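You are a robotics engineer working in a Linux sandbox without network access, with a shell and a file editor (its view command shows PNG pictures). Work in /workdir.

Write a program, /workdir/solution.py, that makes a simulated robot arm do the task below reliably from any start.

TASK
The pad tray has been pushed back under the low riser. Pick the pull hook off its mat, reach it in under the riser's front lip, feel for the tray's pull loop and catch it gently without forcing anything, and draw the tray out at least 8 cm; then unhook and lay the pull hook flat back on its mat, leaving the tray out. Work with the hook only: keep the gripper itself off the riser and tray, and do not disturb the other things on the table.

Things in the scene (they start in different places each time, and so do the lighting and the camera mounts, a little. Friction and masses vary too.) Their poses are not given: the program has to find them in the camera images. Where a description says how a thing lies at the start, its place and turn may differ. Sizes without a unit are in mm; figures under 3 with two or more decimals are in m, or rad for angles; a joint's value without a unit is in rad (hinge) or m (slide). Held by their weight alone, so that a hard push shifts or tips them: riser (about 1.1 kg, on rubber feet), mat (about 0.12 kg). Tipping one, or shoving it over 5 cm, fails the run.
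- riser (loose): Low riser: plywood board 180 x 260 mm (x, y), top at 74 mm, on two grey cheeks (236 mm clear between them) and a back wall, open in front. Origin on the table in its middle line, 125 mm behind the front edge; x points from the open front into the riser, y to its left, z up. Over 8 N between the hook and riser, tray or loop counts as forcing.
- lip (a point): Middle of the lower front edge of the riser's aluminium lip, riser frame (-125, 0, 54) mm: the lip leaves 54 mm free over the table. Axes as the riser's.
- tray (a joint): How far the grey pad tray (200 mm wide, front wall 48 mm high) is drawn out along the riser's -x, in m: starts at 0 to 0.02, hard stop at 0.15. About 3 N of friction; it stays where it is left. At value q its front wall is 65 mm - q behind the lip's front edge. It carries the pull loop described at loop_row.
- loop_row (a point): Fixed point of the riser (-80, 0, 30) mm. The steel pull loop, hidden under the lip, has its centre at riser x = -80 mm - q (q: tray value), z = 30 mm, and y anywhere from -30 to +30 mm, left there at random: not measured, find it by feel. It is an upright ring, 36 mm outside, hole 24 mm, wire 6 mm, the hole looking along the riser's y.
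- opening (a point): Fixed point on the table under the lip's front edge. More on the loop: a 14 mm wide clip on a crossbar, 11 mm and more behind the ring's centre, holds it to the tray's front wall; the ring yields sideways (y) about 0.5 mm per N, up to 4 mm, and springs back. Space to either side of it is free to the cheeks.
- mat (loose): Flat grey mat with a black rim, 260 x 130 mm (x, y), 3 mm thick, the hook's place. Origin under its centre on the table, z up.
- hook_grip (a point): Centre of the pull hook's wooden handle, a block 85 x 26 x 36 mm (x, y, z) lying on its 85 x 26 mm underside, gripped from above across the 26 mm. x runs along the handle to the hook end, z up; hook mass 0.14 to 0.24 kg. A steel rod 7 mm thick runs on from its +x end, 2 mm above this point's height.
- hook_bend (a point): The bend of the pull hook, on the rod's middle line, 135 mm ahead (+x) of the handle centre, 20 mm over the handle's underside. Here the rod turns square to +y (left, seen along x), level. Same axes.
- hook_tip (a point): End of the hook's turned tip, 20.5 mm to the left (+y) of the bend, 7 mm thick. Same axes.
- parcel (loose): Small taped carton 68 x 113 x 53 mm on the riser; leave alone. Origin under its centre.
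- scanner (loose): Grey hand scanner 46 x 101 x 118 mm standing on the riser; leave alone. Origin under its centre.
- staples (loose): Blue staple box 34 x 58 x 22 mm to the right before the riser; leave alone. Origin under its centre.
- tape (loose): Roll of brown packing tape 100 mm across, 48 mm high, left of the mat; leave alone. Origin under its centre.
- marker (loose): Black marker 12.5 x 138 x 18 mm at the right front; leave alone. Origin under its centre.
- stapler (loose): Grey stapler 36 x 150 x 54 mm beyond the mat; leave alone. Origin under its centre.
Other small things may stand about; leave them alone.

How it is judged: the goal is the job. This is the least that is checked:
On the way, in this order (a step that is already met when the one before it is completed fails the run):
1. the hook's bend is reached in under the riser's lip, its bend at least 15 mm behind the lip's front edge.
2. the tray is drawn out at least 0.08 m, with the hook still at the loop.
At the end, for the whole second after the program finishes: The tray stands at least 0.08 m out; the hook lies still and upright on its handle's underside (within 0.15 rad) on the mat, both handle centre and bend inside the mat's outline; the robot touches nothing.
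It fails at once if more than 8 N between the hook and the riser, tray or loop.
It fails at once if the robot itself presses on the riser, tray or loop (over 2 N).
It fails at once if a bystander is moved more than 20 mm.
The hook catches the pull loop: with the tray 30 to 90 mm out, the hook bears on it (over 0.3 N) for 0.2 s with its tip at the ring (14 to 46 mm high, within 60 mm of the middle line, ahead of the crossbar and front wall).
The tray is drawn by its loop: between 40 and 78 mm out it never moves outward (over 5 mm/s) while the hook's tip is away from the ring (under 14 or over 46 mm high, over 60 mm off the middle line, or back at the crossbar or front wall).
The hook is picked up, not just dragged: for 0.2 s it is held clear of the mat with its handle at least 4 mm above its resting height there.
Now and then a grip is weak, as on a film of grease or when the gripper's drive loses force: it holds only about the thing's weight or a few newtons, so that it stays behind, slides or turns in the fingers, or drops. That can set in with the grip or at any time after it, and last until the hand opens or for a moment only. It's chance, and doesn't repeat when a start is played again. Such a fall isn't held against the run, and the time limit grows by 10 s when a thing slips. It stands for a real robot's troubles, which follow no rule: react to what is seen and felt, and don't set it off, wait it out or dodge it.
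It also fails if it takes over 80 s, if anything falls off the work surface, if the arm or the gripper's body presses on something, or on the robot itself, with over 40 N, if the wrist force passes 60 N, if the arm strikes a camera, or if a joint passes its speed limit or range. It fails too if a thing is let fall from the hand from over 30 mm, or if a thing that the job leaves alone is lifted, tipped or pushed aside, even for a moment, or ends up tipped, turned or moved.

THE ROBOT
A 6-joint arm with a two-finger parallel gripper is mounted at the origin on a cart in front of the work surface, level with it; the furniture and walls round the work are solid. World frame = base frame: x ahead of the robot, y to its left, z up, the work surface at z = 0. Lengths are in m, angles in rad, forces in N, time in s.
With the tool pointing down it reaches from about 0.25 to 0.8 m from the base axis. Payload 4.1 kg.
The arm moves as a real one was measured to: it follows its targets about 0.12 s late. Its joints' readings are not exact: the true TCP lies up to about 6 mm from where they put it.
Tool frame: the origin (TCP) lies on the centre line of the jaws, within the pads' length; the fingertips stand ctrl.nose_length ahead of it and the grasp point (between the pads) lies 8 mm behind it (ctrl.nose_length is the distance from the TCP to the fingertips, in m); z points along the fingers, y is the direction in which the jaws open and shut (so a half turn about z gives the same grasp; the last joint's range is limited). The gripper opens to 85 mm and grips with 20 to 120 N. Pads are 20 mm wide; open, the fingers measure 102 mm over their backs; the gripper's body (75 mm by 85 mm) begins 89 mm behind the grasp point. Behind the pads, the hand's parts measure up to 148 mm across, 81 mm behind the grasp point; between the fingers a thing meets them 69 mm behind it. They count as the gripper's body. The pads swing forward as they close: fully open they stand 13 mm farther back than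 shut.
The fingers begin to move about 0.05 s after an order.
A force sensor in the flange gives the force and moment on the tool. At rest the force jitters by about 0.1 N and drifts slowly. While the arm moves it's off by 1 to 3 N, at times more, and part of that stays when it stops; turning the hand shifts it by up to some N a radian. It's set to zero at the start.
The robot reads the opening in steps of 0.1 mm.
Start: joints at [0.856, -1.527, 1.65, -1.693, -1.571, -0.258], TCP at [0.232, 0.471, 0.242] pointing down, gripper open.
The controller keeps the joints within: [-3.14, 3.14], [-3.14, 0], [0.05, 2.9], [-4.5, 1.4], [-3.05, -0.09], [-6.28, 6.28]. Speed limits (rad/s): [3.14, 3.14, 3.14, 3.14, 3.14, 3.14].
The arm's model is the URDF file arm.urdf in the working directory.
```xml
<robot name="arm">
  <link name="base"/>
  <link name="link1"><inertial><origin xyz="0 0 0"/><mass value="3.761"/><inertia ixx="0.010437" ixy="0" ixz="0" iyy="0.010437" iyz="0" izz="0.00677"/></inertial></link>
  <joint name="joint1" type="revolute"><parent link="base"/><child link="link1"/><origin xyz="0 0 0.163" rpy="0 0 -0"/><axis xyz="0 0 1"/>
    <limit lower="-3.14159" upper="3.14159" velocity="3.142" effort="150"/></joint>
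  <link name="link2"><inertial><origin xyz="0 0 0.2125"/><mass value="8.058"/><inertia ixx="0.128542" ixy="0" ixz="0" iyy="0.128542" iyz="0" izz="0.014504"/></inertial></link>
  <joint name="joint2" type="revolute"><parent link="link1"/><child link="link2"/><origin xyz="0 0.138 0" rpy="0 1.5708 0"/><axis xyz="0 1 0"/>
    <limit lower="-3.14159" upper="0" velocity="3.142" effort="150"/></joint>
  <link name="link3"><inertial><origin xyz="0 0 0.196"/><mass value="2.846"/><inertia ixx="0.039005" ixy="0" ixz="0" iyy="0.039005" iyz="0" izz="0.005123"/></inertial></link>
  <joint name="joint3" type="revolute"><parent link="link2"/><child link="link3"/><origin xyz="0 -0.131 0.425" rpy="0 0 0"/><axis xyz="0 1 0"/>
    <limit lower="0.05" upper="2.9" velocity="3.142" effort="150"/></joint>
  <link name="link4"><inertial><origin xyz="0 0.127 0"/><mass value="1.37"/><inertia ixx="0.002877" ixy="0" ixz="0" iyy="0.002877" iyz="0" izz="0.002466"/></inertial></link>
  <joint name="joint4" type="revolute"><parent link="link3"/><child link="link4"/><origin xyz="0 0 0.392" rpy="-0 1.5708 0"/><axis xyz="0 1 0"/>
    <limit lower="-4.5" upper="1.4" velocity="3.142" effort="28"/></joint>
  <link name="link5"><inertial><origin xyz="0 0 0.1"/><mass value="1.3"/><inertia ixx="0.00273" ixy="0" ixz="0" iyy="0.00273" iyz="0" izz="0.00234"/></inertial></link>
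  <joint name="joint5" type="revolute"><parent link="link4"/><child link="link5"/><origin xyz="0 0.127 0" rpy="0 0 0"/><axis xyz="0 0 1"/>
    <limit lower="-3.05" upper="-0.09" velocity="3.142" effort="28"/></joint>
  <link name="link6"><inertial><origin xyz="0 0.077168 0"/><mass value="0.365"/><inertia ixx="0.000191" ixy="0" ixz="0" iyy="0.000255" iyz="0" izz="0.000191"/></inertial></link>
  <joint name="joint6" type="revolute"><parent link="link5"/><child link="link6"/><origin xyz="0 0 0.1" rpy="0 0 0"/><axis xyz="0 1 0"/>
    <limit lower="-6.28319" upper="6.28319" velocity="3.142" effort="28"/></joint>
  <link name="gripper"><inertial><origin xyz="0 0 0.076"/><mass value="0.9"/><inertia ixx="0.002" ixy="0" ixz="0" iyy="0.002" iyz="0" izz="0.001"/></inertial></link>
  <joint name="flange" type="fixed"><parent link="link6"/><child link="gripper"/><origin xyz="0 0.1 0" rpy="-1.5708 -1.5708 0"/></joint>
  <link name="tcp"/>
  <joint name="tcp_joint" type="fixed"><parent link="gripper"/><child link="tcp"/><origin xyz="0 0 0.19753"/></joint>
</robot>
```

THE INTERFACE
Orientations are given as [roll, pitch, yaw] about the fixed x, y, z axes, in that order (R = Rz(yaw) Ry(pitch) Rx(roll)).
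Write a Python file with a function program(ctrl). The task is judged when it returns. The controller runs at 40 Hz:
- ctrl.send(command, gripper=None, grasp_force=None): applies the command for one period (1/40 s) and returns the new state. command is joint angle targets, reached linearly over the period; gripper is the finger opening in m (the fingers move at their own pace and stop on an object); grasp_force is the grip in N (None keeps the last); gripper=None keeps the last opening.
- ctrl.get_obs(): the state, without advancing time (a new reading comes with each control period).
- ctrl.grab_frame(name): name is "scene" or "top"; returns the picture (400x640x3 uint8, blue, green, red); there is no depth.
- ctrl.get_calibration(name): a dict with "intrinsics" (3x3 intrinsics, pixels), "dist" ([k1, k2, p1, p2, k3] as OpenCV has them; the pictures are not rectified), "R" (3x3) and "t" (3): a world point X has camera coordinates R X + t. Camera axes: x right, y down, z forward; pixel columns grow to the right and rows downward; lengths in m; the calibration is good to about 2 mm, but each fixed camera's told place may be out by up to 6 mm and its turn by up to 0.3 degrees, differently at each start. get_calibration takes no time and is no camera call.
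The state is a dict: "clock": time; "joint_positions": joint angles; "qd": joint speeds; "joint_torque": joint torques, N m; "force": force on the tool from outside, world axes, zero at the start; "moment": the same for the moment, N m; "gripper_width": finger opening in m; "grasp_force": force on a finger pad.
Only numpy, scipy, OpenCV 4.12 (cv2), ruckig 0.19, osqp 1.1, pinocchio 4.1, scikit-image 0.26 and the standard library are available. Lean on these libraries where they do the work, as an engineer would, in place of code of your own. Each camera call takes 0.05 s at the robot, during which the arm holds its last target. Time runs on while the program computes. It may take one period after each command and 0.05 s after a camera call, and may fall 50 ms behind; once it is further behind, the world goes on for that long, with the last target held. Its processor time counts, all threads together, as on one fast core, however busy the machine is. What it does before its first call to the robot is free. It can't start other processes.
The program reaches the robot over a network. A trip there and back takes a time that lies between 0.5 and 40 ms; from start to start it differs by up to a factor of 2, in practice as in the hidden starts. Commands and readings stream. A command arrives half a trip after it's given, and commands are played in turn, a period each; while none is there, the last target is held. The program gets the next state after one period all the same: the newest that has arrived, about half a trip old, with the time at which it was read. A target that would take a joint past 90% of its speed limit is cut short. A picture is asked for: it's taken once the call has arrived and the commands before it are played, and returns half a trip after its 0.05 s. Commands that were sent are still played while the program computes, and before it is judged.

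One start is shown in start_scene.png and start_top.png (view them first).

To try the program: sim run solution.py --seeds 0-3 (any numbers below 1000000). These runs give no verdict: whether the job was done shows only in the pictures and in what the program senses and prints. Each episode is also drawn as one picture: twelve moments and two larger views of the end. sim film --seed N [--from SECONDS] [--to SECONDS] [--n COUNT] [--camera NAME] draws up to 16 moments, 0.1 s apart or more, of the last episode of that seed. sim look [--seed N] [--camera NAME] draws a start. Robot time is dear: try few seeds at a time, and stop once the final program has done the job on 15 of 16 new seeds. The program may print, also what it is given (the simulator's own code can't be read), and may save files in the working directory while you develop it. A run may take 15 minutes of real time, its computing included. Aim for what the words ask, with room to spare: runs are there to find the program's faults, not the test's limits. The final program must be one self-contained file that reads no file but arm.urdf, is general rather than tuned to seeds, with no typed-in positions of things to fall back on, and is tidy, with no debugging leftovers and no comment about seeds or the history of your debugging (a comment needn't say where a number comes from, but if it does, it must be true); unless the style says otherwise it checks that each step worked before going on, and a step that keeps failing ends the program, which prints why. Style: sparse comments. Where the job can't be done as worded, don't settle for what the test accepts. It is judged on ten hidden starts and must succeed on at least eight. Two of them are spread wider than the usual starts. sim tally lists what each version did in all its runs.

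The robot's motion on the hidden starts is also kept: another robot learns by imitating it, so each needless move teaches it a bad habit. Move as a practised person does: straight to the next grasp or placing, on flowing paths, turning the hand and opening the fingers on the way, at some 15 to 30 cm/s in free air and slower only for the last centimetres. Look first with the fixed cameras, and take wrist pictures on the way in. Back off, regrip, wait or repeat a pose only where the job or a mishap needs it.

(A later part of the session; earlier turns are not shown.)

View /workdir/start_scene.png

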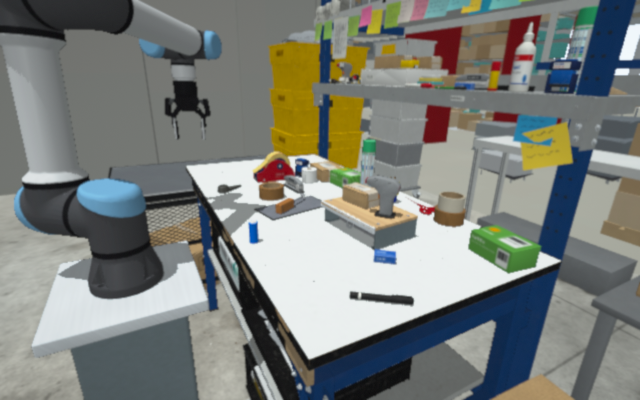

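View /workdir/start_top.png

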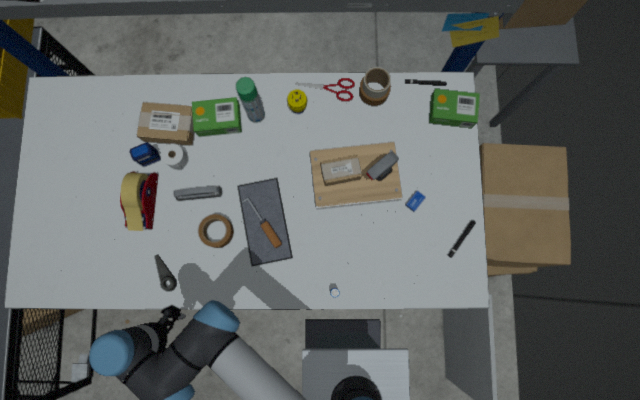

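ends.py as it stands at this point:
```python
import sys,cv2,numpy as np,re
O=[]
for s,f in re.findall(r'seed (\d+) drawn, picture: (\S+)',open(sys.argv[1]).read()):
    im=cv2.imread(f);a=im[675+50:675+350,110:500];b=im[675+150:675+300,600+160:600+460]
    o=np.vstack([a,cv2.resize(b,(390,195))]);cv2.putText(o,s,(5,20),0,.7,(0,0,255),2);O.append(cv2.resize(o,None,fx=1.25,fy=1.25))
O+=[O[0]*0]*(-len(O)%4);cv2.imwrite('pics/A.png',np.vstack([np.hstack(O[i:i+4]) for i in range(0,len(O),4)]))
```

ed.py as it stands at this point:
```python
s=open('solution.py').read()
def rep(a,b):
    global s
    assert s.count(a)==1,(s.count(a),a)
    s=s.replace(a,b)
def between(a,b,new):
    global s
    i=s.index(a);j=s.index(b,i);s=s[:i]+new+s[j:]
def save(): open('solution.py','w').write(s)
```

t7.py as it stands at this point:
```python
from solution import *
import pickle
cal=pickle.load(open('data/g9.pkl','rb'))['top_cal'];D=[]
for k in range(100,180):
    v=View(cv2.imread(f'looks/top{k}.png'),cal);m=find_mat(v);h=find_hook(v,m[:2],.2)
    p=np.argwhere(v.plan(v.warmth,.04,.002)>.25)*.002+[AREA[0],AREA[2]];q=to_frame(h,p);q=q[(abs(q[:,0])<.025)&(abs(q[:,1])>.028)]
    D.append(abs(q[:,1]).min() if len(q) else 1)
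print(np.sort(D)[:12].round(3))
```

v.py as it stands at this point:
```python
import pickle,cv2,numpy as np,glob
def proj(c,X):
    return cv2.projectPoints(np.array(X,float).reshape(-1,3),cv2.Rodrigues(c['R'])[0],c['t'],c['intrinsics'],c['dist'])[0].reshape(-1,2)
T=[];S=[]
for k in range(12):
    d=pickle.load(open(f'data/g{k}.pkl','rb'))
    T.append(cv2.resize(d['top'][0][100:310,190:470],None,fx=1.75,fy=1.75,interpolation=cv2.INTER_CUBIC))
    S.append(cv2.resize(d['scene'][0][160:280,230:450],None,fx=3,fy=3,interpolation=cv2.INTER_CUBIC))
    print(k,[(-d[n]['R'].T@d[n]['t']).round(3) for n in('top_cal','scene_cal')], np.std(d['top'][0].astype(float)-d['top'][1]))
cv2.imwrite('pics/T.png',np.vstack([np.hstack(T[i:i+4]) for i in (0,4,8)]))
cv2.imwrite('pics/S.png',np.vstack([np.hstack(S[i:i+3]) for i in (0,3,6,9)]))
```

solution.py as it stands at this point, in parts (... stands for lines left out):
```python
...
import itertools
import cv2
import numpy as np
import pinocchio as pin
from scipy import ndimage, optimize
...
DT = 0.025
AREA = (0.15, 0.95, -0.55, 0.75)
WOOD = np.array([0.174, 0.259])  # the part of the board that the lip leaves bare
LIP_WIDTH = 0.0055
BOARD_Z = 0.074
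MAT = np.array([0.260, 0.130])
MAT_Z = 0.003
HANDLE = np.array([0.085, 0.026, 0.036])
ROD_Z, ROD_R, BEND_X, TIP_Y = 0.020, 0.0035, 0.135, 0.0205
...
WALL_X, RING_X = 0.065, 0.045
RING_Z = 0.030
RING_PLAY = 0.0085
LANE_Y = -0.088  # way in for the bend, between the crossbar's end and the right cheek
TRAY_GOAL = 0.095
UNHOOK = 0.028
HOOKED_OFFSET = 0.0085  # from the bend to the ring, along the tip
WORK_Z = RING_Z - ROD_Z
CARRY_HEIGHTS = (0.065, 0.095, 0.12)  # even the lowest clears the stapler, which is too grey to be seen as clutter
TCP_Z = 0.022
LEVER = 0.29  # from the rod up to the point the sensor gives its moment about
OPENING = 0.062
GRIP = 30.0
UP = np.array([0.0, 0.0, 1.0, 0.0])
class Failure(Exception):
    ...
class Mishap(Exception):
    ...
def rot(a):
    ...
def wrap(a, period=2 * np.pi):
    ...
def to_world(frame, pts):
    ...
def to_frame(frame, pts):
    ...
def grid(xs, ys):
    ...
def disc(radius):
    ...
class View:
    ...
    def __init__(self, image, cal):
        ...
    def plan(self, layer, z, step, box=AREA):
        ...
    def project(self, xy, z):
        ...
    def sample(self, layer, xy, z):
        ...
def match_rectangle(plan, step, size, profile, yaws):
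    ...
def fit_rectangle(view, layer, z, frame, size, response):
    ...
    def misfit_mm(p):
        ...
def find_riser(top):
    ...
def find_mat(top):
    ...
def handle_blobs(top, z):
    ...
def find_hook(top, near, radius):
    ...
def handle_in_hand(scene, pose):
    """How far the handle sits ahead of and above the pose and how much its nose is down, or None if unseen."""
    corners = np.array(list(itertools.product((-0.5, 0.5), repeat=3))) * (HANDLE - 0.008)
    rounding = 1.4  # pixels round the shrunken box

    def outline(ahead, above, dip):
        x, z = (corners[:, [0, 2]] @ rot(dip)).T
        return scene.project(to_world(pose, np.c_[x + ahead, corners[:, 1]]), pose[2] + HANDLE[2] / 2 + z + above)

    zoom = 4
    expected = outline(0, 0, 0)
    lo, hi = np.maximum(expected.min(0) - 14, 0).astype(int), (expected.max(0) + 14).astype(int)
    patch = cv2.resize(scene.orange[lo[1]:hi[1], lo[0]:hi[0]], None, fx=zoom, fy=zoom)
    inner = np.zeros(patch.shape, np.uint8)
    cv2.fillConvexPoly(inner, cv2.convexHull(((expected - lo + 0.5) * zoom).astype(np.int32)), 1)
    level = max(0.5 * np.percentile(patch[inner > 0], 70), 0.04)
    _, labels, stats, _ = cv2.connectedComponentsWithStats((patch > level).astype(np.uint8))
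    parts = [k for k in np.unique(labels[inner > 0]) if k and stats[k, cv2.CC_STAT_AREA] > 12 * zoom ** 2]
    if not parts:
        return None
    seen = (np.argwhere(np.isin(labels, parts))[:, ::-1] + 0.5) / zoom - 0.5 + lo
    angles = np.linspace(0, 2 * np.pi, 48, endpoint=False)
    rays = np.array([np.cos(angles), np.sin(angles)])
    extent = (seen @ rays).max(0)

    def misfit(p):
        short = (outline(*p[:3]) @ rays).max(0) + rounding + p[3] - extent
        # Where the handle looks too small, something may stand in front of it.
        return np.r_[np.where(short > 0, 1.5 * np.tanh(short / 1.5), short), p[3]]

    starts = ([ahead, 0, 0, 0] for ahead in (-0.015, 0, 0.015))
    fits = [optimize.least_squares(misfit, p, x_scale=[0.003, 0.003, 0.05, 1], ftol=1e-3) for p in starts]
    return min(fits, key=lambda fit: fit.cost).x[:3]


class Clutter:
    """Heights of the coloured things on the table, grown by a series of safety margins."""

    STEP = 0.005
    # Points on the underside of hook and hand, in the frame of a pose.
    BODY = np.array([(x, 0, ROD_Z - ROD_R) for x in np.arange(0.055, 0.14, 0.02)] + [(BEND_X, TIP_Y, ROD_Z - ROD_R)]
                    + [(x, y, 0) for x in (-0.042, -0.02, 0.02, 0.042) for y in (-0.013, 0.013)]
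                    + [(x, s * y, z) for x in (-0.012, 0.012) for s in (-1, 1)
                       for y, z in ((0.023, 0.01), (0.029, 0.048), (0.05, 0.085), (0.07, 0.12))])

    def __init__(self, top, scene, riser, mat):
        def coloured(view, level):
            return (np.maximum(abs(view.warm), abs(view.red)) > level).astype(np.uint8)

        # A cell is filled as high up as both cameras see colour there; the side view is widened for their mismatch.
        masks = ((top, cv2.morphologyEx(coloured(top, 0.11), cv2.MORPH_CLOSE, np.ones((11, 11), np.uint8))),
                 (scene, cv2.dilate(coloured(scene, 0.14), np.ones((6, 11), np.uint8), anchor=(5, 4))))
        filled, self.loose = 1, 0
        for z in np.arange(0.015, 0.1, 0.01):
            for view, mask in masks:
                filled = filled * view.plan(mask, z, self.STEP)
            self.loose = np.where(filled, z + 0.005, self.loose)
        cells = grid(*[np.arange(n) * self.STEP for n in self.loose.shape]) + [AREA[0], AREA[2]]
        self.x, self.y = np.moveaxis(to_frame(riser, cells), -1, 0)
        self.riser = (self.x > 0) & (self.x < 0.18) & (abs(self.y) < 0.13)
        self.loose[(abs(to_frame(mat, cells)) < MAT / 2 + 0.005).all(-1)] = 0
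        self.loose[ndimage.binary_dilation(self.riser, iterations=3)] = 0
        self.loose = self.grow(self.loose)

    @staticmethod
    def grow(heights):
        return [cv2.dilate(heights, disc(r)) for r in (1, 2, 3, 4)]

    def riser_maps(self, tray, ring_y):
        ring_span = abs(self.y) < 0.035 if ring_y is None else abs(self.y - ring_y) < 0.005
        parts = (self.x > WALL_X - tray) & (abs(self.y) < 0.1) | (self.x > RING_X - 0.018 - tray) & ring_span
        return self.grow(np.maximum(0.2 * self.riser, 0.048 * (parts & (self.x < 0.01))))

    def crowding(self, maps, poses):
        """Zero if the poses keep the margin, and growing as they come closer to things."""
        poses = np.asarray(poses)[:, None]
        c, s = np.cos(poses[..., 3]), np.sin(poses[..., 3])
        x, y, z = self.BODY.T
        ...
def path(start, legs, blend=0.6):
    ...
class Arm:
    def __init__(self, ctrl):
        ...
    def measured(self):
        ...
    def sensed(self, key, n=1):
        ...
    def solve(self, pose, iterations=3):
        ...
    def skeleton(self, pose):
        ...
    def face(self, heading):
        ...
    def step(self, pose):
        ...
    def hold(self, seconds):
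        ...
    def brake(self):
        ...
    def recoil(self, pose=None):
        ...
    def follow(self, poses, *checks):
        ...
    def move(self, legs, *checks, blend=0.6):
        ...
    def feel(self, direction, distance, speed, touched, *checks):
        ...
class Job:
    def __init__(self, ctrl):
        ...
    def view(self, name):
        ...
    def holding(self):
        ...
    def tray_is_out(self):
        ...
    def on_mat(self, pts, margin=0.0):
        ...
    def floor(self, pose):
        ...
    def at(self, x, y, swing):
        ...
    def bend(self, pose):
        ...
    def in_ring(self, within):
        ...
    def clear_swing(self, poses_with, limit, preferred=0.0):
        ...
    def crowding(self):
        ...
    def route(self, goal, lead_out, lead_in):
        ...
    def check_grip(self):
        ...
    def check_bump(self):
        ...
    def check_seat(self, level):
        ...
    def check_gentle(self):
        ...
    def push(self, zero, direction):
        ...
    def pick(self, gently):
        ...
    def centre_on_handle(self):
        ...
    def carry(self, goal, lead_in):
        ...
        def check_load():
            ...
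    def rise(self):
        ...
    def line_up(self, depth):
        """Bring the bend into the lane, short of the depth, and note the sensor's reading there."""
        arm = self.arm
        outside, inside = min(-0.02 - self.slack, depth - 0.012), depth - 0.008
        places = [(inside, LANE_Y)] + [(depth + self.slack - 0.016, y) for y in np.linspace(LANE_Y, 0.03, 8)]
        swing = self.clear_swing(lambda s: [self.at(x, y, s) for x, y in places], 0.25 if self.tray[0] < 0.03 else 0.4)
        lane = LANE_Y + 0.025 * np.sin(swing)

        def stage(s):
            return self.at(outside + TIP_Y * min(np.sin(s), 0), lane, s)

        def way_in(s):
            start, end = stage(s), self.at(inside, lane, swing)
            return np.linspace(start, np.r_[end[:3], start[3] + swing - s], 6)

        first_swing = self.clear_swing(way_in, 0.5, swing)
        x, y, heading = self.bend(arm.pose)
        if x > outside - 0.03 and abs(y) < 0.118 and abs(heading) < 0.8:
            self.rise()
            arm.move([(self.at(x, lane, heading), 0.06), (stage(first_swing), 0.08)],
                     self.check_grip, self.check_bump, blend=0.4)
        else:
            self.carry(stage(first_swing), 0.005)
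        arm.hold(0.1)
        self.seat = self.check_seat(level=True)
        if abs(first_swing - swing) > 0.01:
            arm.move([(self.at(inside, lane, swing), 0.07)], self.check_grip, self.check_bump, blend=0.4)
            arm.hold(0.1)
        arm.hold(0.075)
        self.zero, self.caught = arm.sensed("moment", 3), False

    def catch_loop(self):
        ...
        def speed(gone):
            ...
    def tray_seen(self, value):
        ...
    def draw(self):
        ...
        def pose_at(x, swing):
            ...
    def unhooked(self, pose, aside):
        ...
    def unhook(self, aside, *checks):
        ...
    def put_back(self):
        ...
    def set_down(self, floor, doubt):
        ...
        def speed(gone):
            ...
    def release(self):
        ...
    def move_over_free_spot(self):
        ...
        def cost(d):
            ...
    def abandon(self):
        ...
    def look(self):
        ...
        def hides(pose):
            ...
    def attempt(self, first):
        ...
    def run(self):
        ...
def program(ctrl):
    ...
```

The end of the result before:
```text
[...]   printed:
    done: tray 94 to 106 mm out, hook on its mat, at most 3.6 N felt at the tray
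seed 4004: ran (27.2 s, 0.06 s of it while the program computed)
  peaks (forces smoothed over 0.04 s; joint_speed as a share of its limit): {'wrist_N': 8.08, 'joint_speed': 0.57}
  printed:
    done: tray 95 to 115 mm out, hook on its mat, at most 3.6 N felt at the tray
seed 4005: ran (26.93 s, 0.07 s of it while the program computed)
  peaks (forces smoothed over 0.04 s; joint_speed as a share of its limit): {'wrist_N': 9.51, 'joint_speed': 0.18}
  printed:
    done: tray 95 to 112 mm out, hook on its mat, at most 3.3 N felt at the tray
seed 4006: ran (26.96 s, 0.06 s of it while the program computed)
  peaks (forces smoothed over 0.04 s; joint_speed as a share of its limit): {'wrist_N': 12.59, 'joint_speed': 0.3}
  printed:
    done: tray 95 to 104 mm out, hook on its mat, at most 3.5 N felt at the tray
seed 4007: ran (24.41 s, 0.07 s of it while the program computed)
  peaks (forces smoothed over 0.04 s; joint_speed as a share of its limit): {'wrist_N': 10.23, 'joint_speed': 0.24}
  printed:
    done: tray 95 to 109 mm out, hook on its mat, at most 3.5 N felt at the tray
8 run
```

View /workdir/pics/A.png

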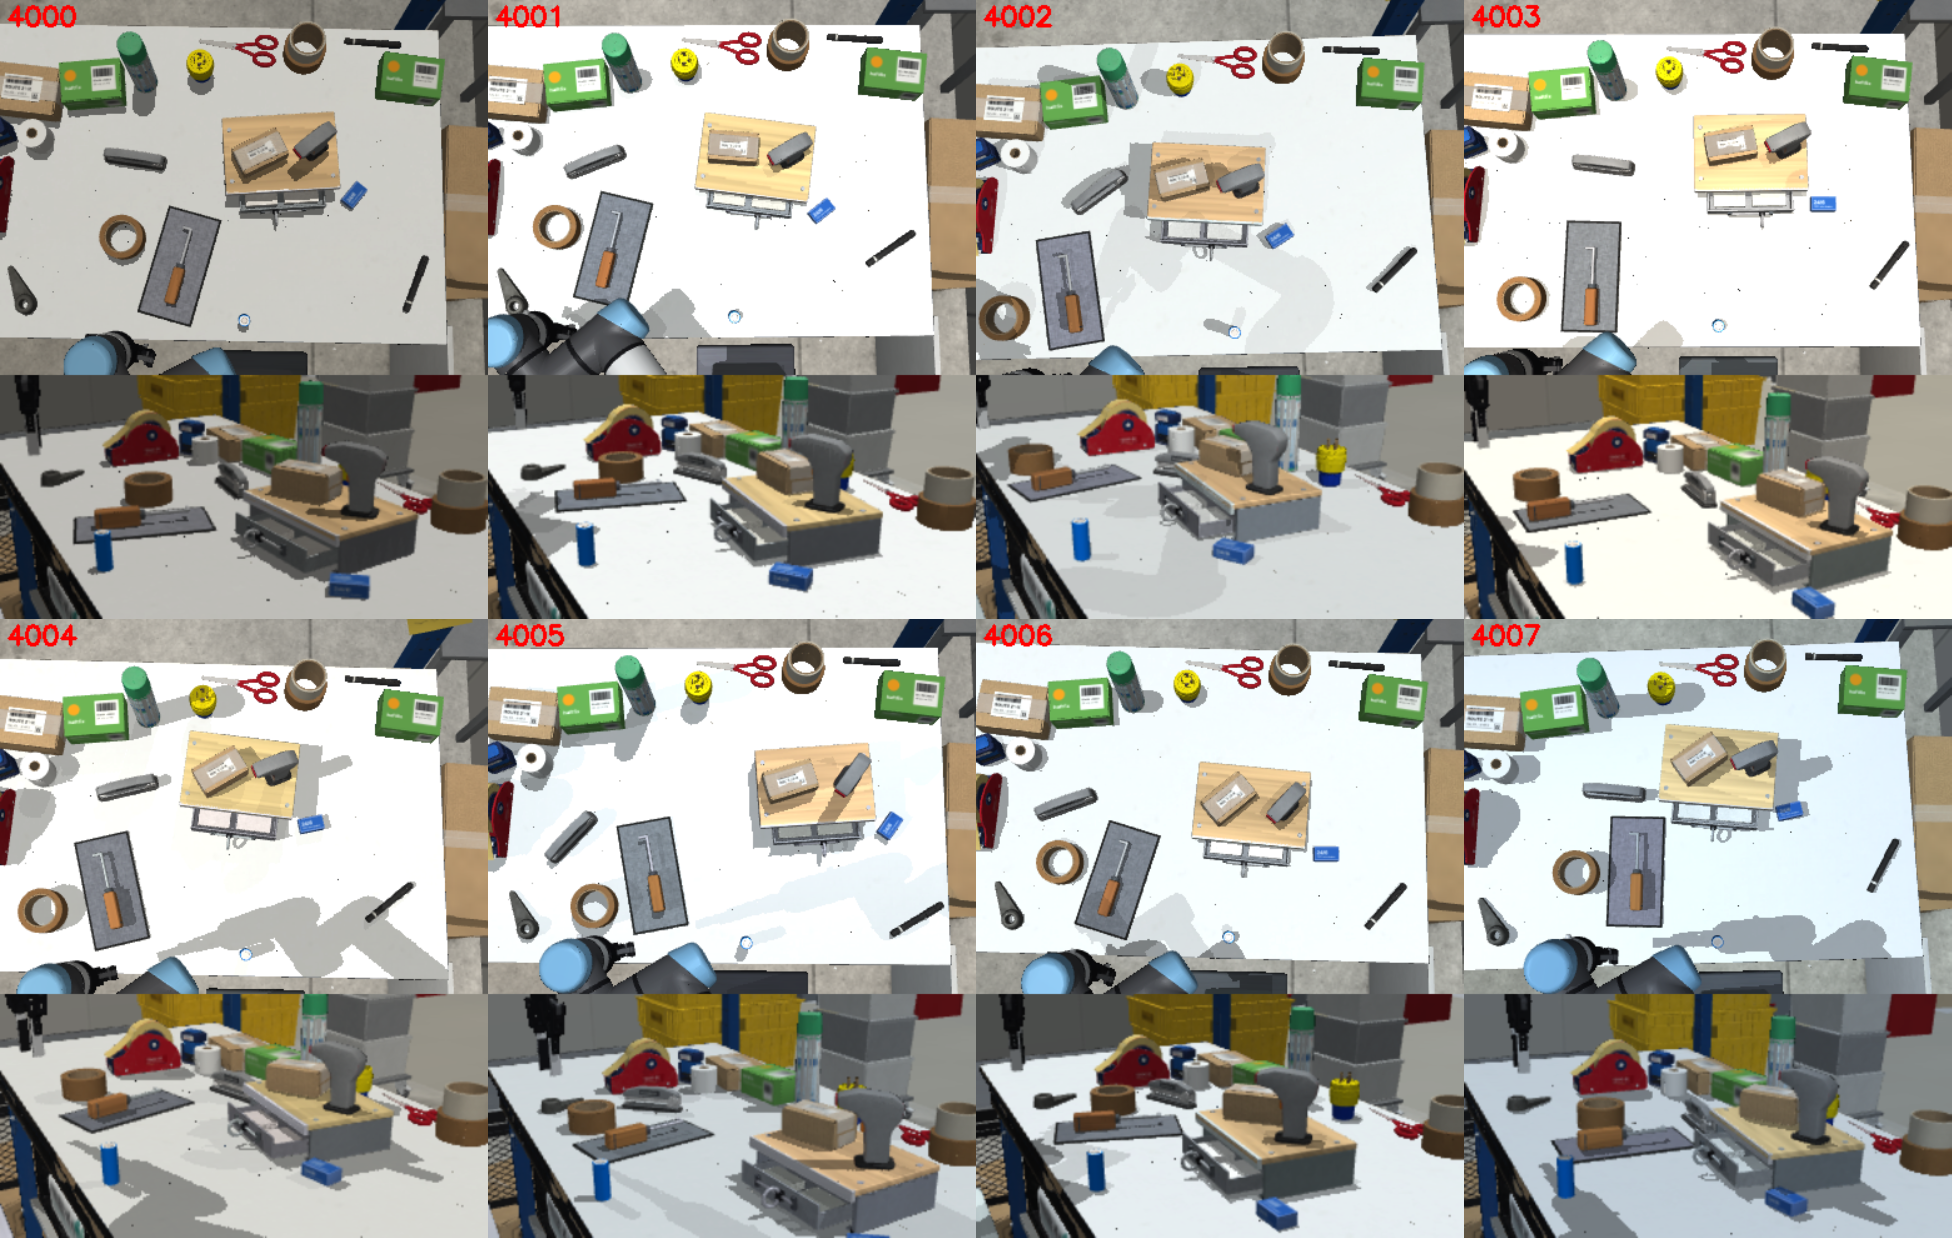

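```bash
cd /workdir; sim run solution.py --seeds 4008-4015 | tee b2.txt | grep -v drawn; python3 ends.py b2.txt; sim tally | tail -8
```

View /workdir/pics/A.png

```text
seed 4008: ran (28.78 s, 0.07 s of it while the program computed)
  peaks (forces smoothed over 0.04 s; joint_speed as a share of its limit): {'wrist_N': 7.17, 'joint_speed': 0.32}
  printed:
    done: tray 95 to 115 mm out, hook on its mat, at most 3.5 N felt at the tray
seed 4009: ran (25.41 s, 0.07 s of it while the program computed)
  peaks (forces smoothed over 0.04 s; joint_speed as a share of its limit): {'wrist_N': 6.42, 'joint_speed': 0.18}
  printed:
    done: tray 95 to 111 mm out, hook on its mat, at most 3.3 N felt at the tray
seed 4010: ran (30.98 s, 0.07 s of it while the program computed)
  peaks (forces smoothed over 0.04 s; joint_speed as a share of its limit): {'wrist_N': 9.26, 'joint_speed': 0.62}
  printed:
    done: tray 95 to 109 mm out, hook on its mat, at most 3.5 N felt at the tray
seed 4011: ran (25.47 s, 0.07 s of it while the program computed)
  peaks (forces smoothed over 0.04 s; joint_speed as a share of its limit): {'wrist_N': 12.58, 'joint_speed': 0.2}
  printed:
    done: tray 95 to 107 mm out, hook on its mat, at most 3.6 N felt at the tray
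seed 4012: ran (32.58 s, 0.06 s of it while the program computed)
  peaks (forces smoothed over 0.04 s; joint_speed as a share of its limit): {'wrist_N': 8.01, 'joint_speed': 0.26}
  printed:
    6.8 s: the hook has shifted in the fingers
    done: tray 95 to 105 mm out, hook on its mat, at most 3.5 N felt at the tray
seed 4013: ran (27.07 s, 0.06 s of it while the program computed)
  peaks (forces smoothed over 0.04 s; joint_speed as a share of its limit): {'wrist_N': 8.25, 'joint_speed': 0.2}
  printed:
    done: tray 95 to 107 mm out, hook on its mat, at most 3.5 N felt at the tray
seed 4014: ran (28.48 s, 0.07 s of it while the program computed)
  peaks (forces smoothed over 0.04 s; joint_speed as a share of its limit): {'wrist_N': 6.92, 'joint_speed': 0.27}
  printed:
    done: tray 95 to 115 mm out, hook on its mat, at most 3.4 N felt at the tray
seed 4015: ran (29.82 s, 0.07 s of it while the program computed)
  peaks (forces smoothed over 0.04 s; joint_speed as a share of its limit): {'wrist_N': 7.72, 'joint_speed': 0.34}
  printed:
    done: tray 95 to 115 mm out, hook on its mat, at most 3.6 N felt at the tray
8 run
version 9, devf.py: 1 runs, on seeds 212; peak wrist force 9 N, highest fall 40 mm, largest shift of a thing to be left alone 0 mm
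version 10, devf.py: 1 runs, on seeds 213; peak wrist force 16 N, highest fall 3 mm, largest shift of a thing to be left alone 0 mm
version 11, devf.py: 1 runs, on seeds 214; peak wrist force 42 N, highest fall 0 mm, largest shift of a thing to be left alone 0 mm
version 12, devf.py: 1 runs, on seeds 154; peak wrist force 14 N, highest fall 3 mm, largest shift of a thing to be left alone 4 mm
version 13, devf.py: 1 runs, on seeds 154; peak wrist force 15 N, highest fall 3 mm, largest shift of a thing to be left alone 0 mm
version 14, devf.py: 1 runs, on seeds 215; peak wrist force 14 N, highest fall 0 mm, largest shift of a thing to be left alone 19 mm
version 15, solution.py: 8 runs, on seeds 3000-3007; peak wrist force 11 N, highest fall 0 mm, largest shift of a thing to be left alone 0 mm
version 16, solution.py as it stands: 16 runs, on seeds 4000-4015; peak wrist force 13 N, highest fall 0 mm, largest shift of a thing to be left alone 0 mm
```

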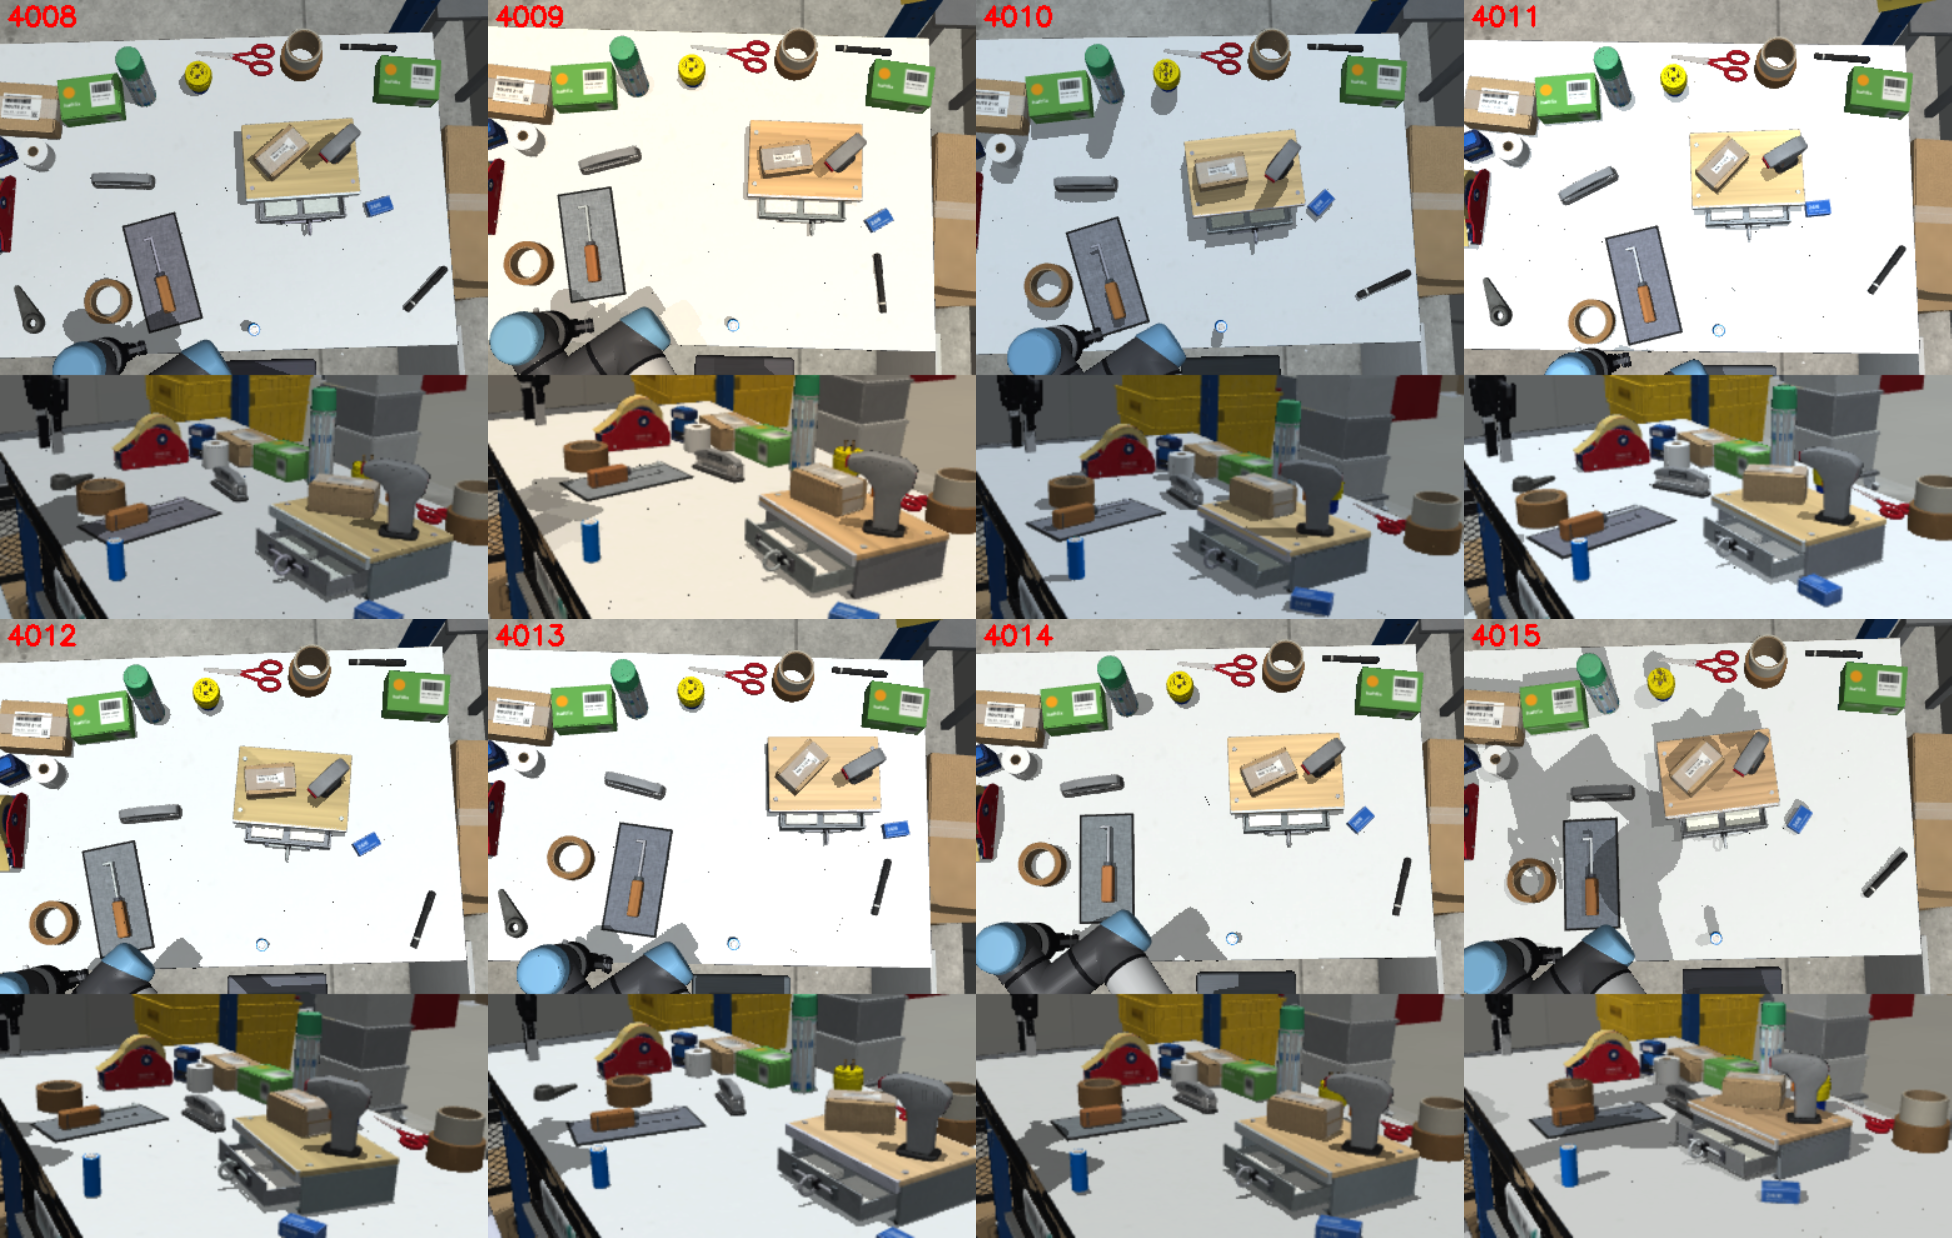

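```bash
cd /workdir; sim tally; python3 - <<'E'
import pickle,cv2,numpy as np
d=pickle.load(open('logs/223547319.pkl','rb'))
T=[(d['rows'][max(i-1,0)][1]['clock'],f) for n,i,f in d['frames'] if n=='top'];print([t for t,_ in T])
O=[cv2.resize(f[140:320,330:510],None,fx=2.5,fy=2.5,interpolation=cv2.INTER_CUBIC) for _,f in T[:4]]
cv2.imwrite('pics/Z.png',np.hstack(O))
E
sim film --seed 215 --from 6.4 --to 17 --n 12 --camera scene
```

View /workdir/pics/Z.png

```text
versions 1-4: 18 runs
version 5, dev.py: 4 runs, on seeds 102,130,150,169; peak wrist force 11 N, highest fall 0 mm, largest shift of a thing to be left alone 0 mm
version 6, dev.py: 6 runs, on seeds 200-205; peak wrist force 12 N, highest fall 0 mm, largest shift of a thing to be left alone 0 mm
version 7, devf.py: 1 runs, on seeds 210; peak wrist force 12 N, highest fall 2 mm, largest shift of a thing to be left alone 0 mm
version 8, devf.py: 1 runs, on seeds 211; peak wrist force 13 N, highest fall 33 mm, largest shift of a thing to be left alone 0 mm
version 9, devf.py: 1 runs, on seeds 212; peak wrist force 9 N, highest fall 40 mm, largest shift of a thing to be left alone 0 mm
version 10, devf.py: 1 runs, on seeds 213; peak wrist force 16 N, highest fall 3 mm, largest shift of a thing to be left alone 0 mm
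version 11, devf.py: 1 runs, on seeds 214; peak wrist force 42 N, highest fall 0 mm, largest shift of a thing to be left alone 0 mm
version 12, devf.py: 1 runs, on seeds 154; peak wrist force 14 N, highest fall 3 mm, largest shift of a thing to be left alone 4 mm
version 13, devf.py: 1 runs, on seeds 154; peak wrist force 15 N, highest fall 3 mm, largest shift of a thing to be left alone 0 mm
version 14, devf.py: 1 runs, on seeds 215; peak wrist force 14 N, highest fall 0 mm, largest shift of a thing to be left alone 19 mm
version 15, solution.py: 8 runs, on seeds 3000-3007; peak wrist force 11 N, highest fall 0 mm, largest shift of a thing to be left alone 0 mm
version 16, solution.py as it stands: 16 runs, on seeds 4000-4015; peak wrist force 13 N, highest fall 0 mm, largest shift of a thing to be left alone 0 mm
[0.2083, 12.0583, 31.625, 40.3, 55.2333, 55.2333]
picture: /workdir/pics/part_1_215.png
```

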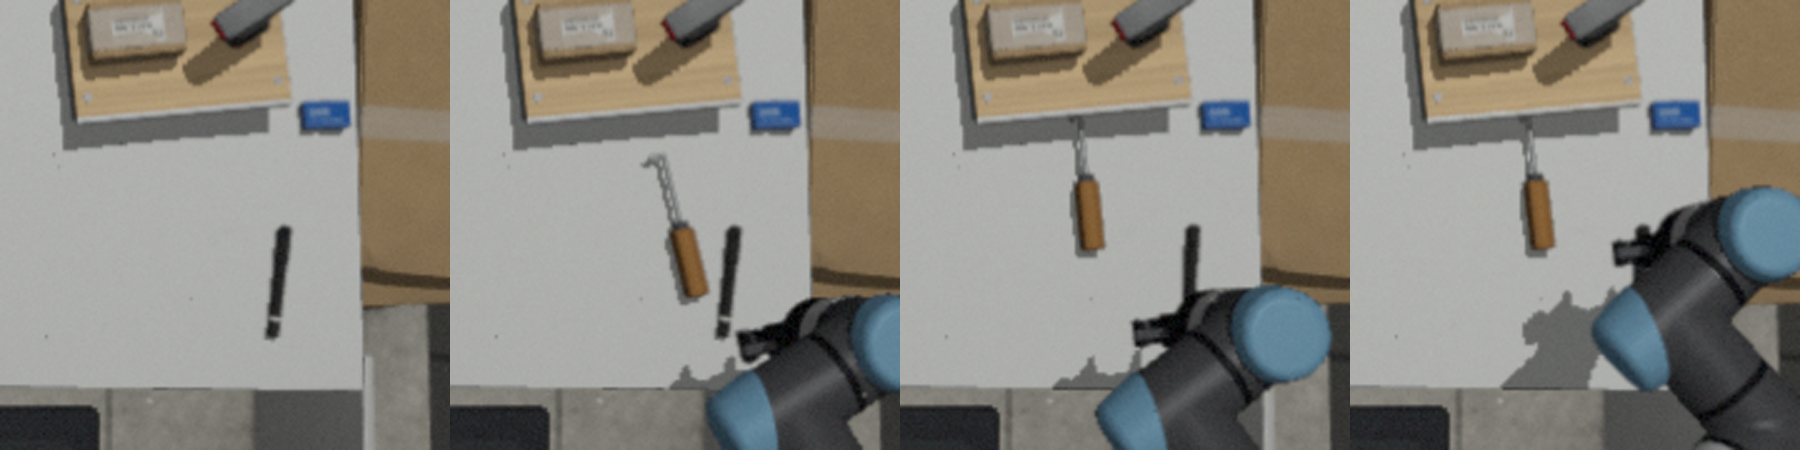

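```bash
cd /workdir; python3 - <<'E'
from ed import *
rep("""        cells = grid(*[np.arange(n) * self.STEP""","""        self.loose = np.maximum(self.loose, 0.02 * top.plan(self.pens(top), 0.01, self.STEP))
        cells = grid(*[np.arange(n) * self.STEP""")
rep("""    @staticmethod
    def grow""",'''    @staticmethod
    def pens(top):
        """Mask of slim things that are darker than any shadow."""
        contrast = cv2.morphologyEx(np.log(top.grey + 0.03), cv2.MORPH_BLACKHAT, np.ones((11, 11), np.uint8))
        core = cv2.morphologyEx(((contrast > 0.65) & (top.grey < 0.42)).astype(np.uint8), cv2.MORPH_OPEN, np.ones((2, 2)))
        return cv2.dilate(core, disc(1))

    @staticmethod
    def grow''')
rep('''        core = cv2.morphologyEx(((contrast > 0.65) & (top.grey < 0.42)).astype(np.uint8), cv2.MORPH_OPEN, np.ones((2, 2)))
        return cv2.dilate(core, disc(1))''','''        core = ndimage.binary_opening((contrast > 0.65) & (top.grey < 0.42), np.ones((2, 2)))
        return cv2.dilate(core.astype(np.uint8), disc(1))''')
rep("slim things that are darker than any shadow","slim, very dark things")
rep("Heights of the coloured things on","Heights of the coloured and the slim black things on")
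rep("""        if x > outside - 0.03 and abs(y) < 0.118 and abs(heading) < 0.8:
            self.rise()
            arm.move([(self.at(x, lane, heading), 0.06), (stage(first_swing), 0.08)],
                     self.check_grip, self.check_bump, blend=0.4)
""","""        low_way = [(self.at(x, lane, swing), 0.06), (stage(first_swing), 0.08)]
        at_riser = x > outside - 0.03 and abs(y) < 0.118 and abs(heading) < 0.8
        if at_riser and (x > -0.018 or self.in_ring(0.024)
                         or not self.clutter.crowding(self.clutter.loose, path(arm.pose, low_way))):
            self.rise()
            arm.move(low_way, self.check_grip, self.check_bump, blend=0.4)
""")
rep("< MAT / 2 + 0.005).all(-1)]","< MAT / 2 + 0.01).all(-1)]")
save()
E
cat > t8.py <<'E'
from solution import *
import pickle
cal=pickle.load(open('data/g9.pkl','rb'))['top_cal'];O=[];N=[]
for k in range(100,180):
    im=cv2.imread(f'looks/top{k}.png');v=View(im,cal);m=Clutter.pens(v);im[m>0]=(0,0,255);O.append(im[130:320,250:500])
    r=find_riser(v);p=np.argwhere(v.plan(m,.01,.005))*.005+[AREA[0],AREA[2]];q=to_frame(r,p);q=q[(p[:,1]<-.15)&(q[:,0]<-.02)&(q[:,0]>-.24)]
    N.append((round(q[:,1].max(),3) if len(q) else -1,k))
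print(sorted(N)[::-1][:8])
cv2.imwrite('pics/T.png',np.vstack([np.hstack(O[i:i+8]) for i in range(0,80,8)]))
E
python3 t8.py
```

View /workdir/pics/T.png

```text
[(np.float64(-0.083), 113), (np.float64(-0.085), 178), (np.float64(-0.118), 176), (np.float64(-0.118), 166), (np.float64(-0.118), 115), (np.float64(-0.138), 114), (np.float64(-0.148), 142), (np.float64(-0.153), 116)]
```

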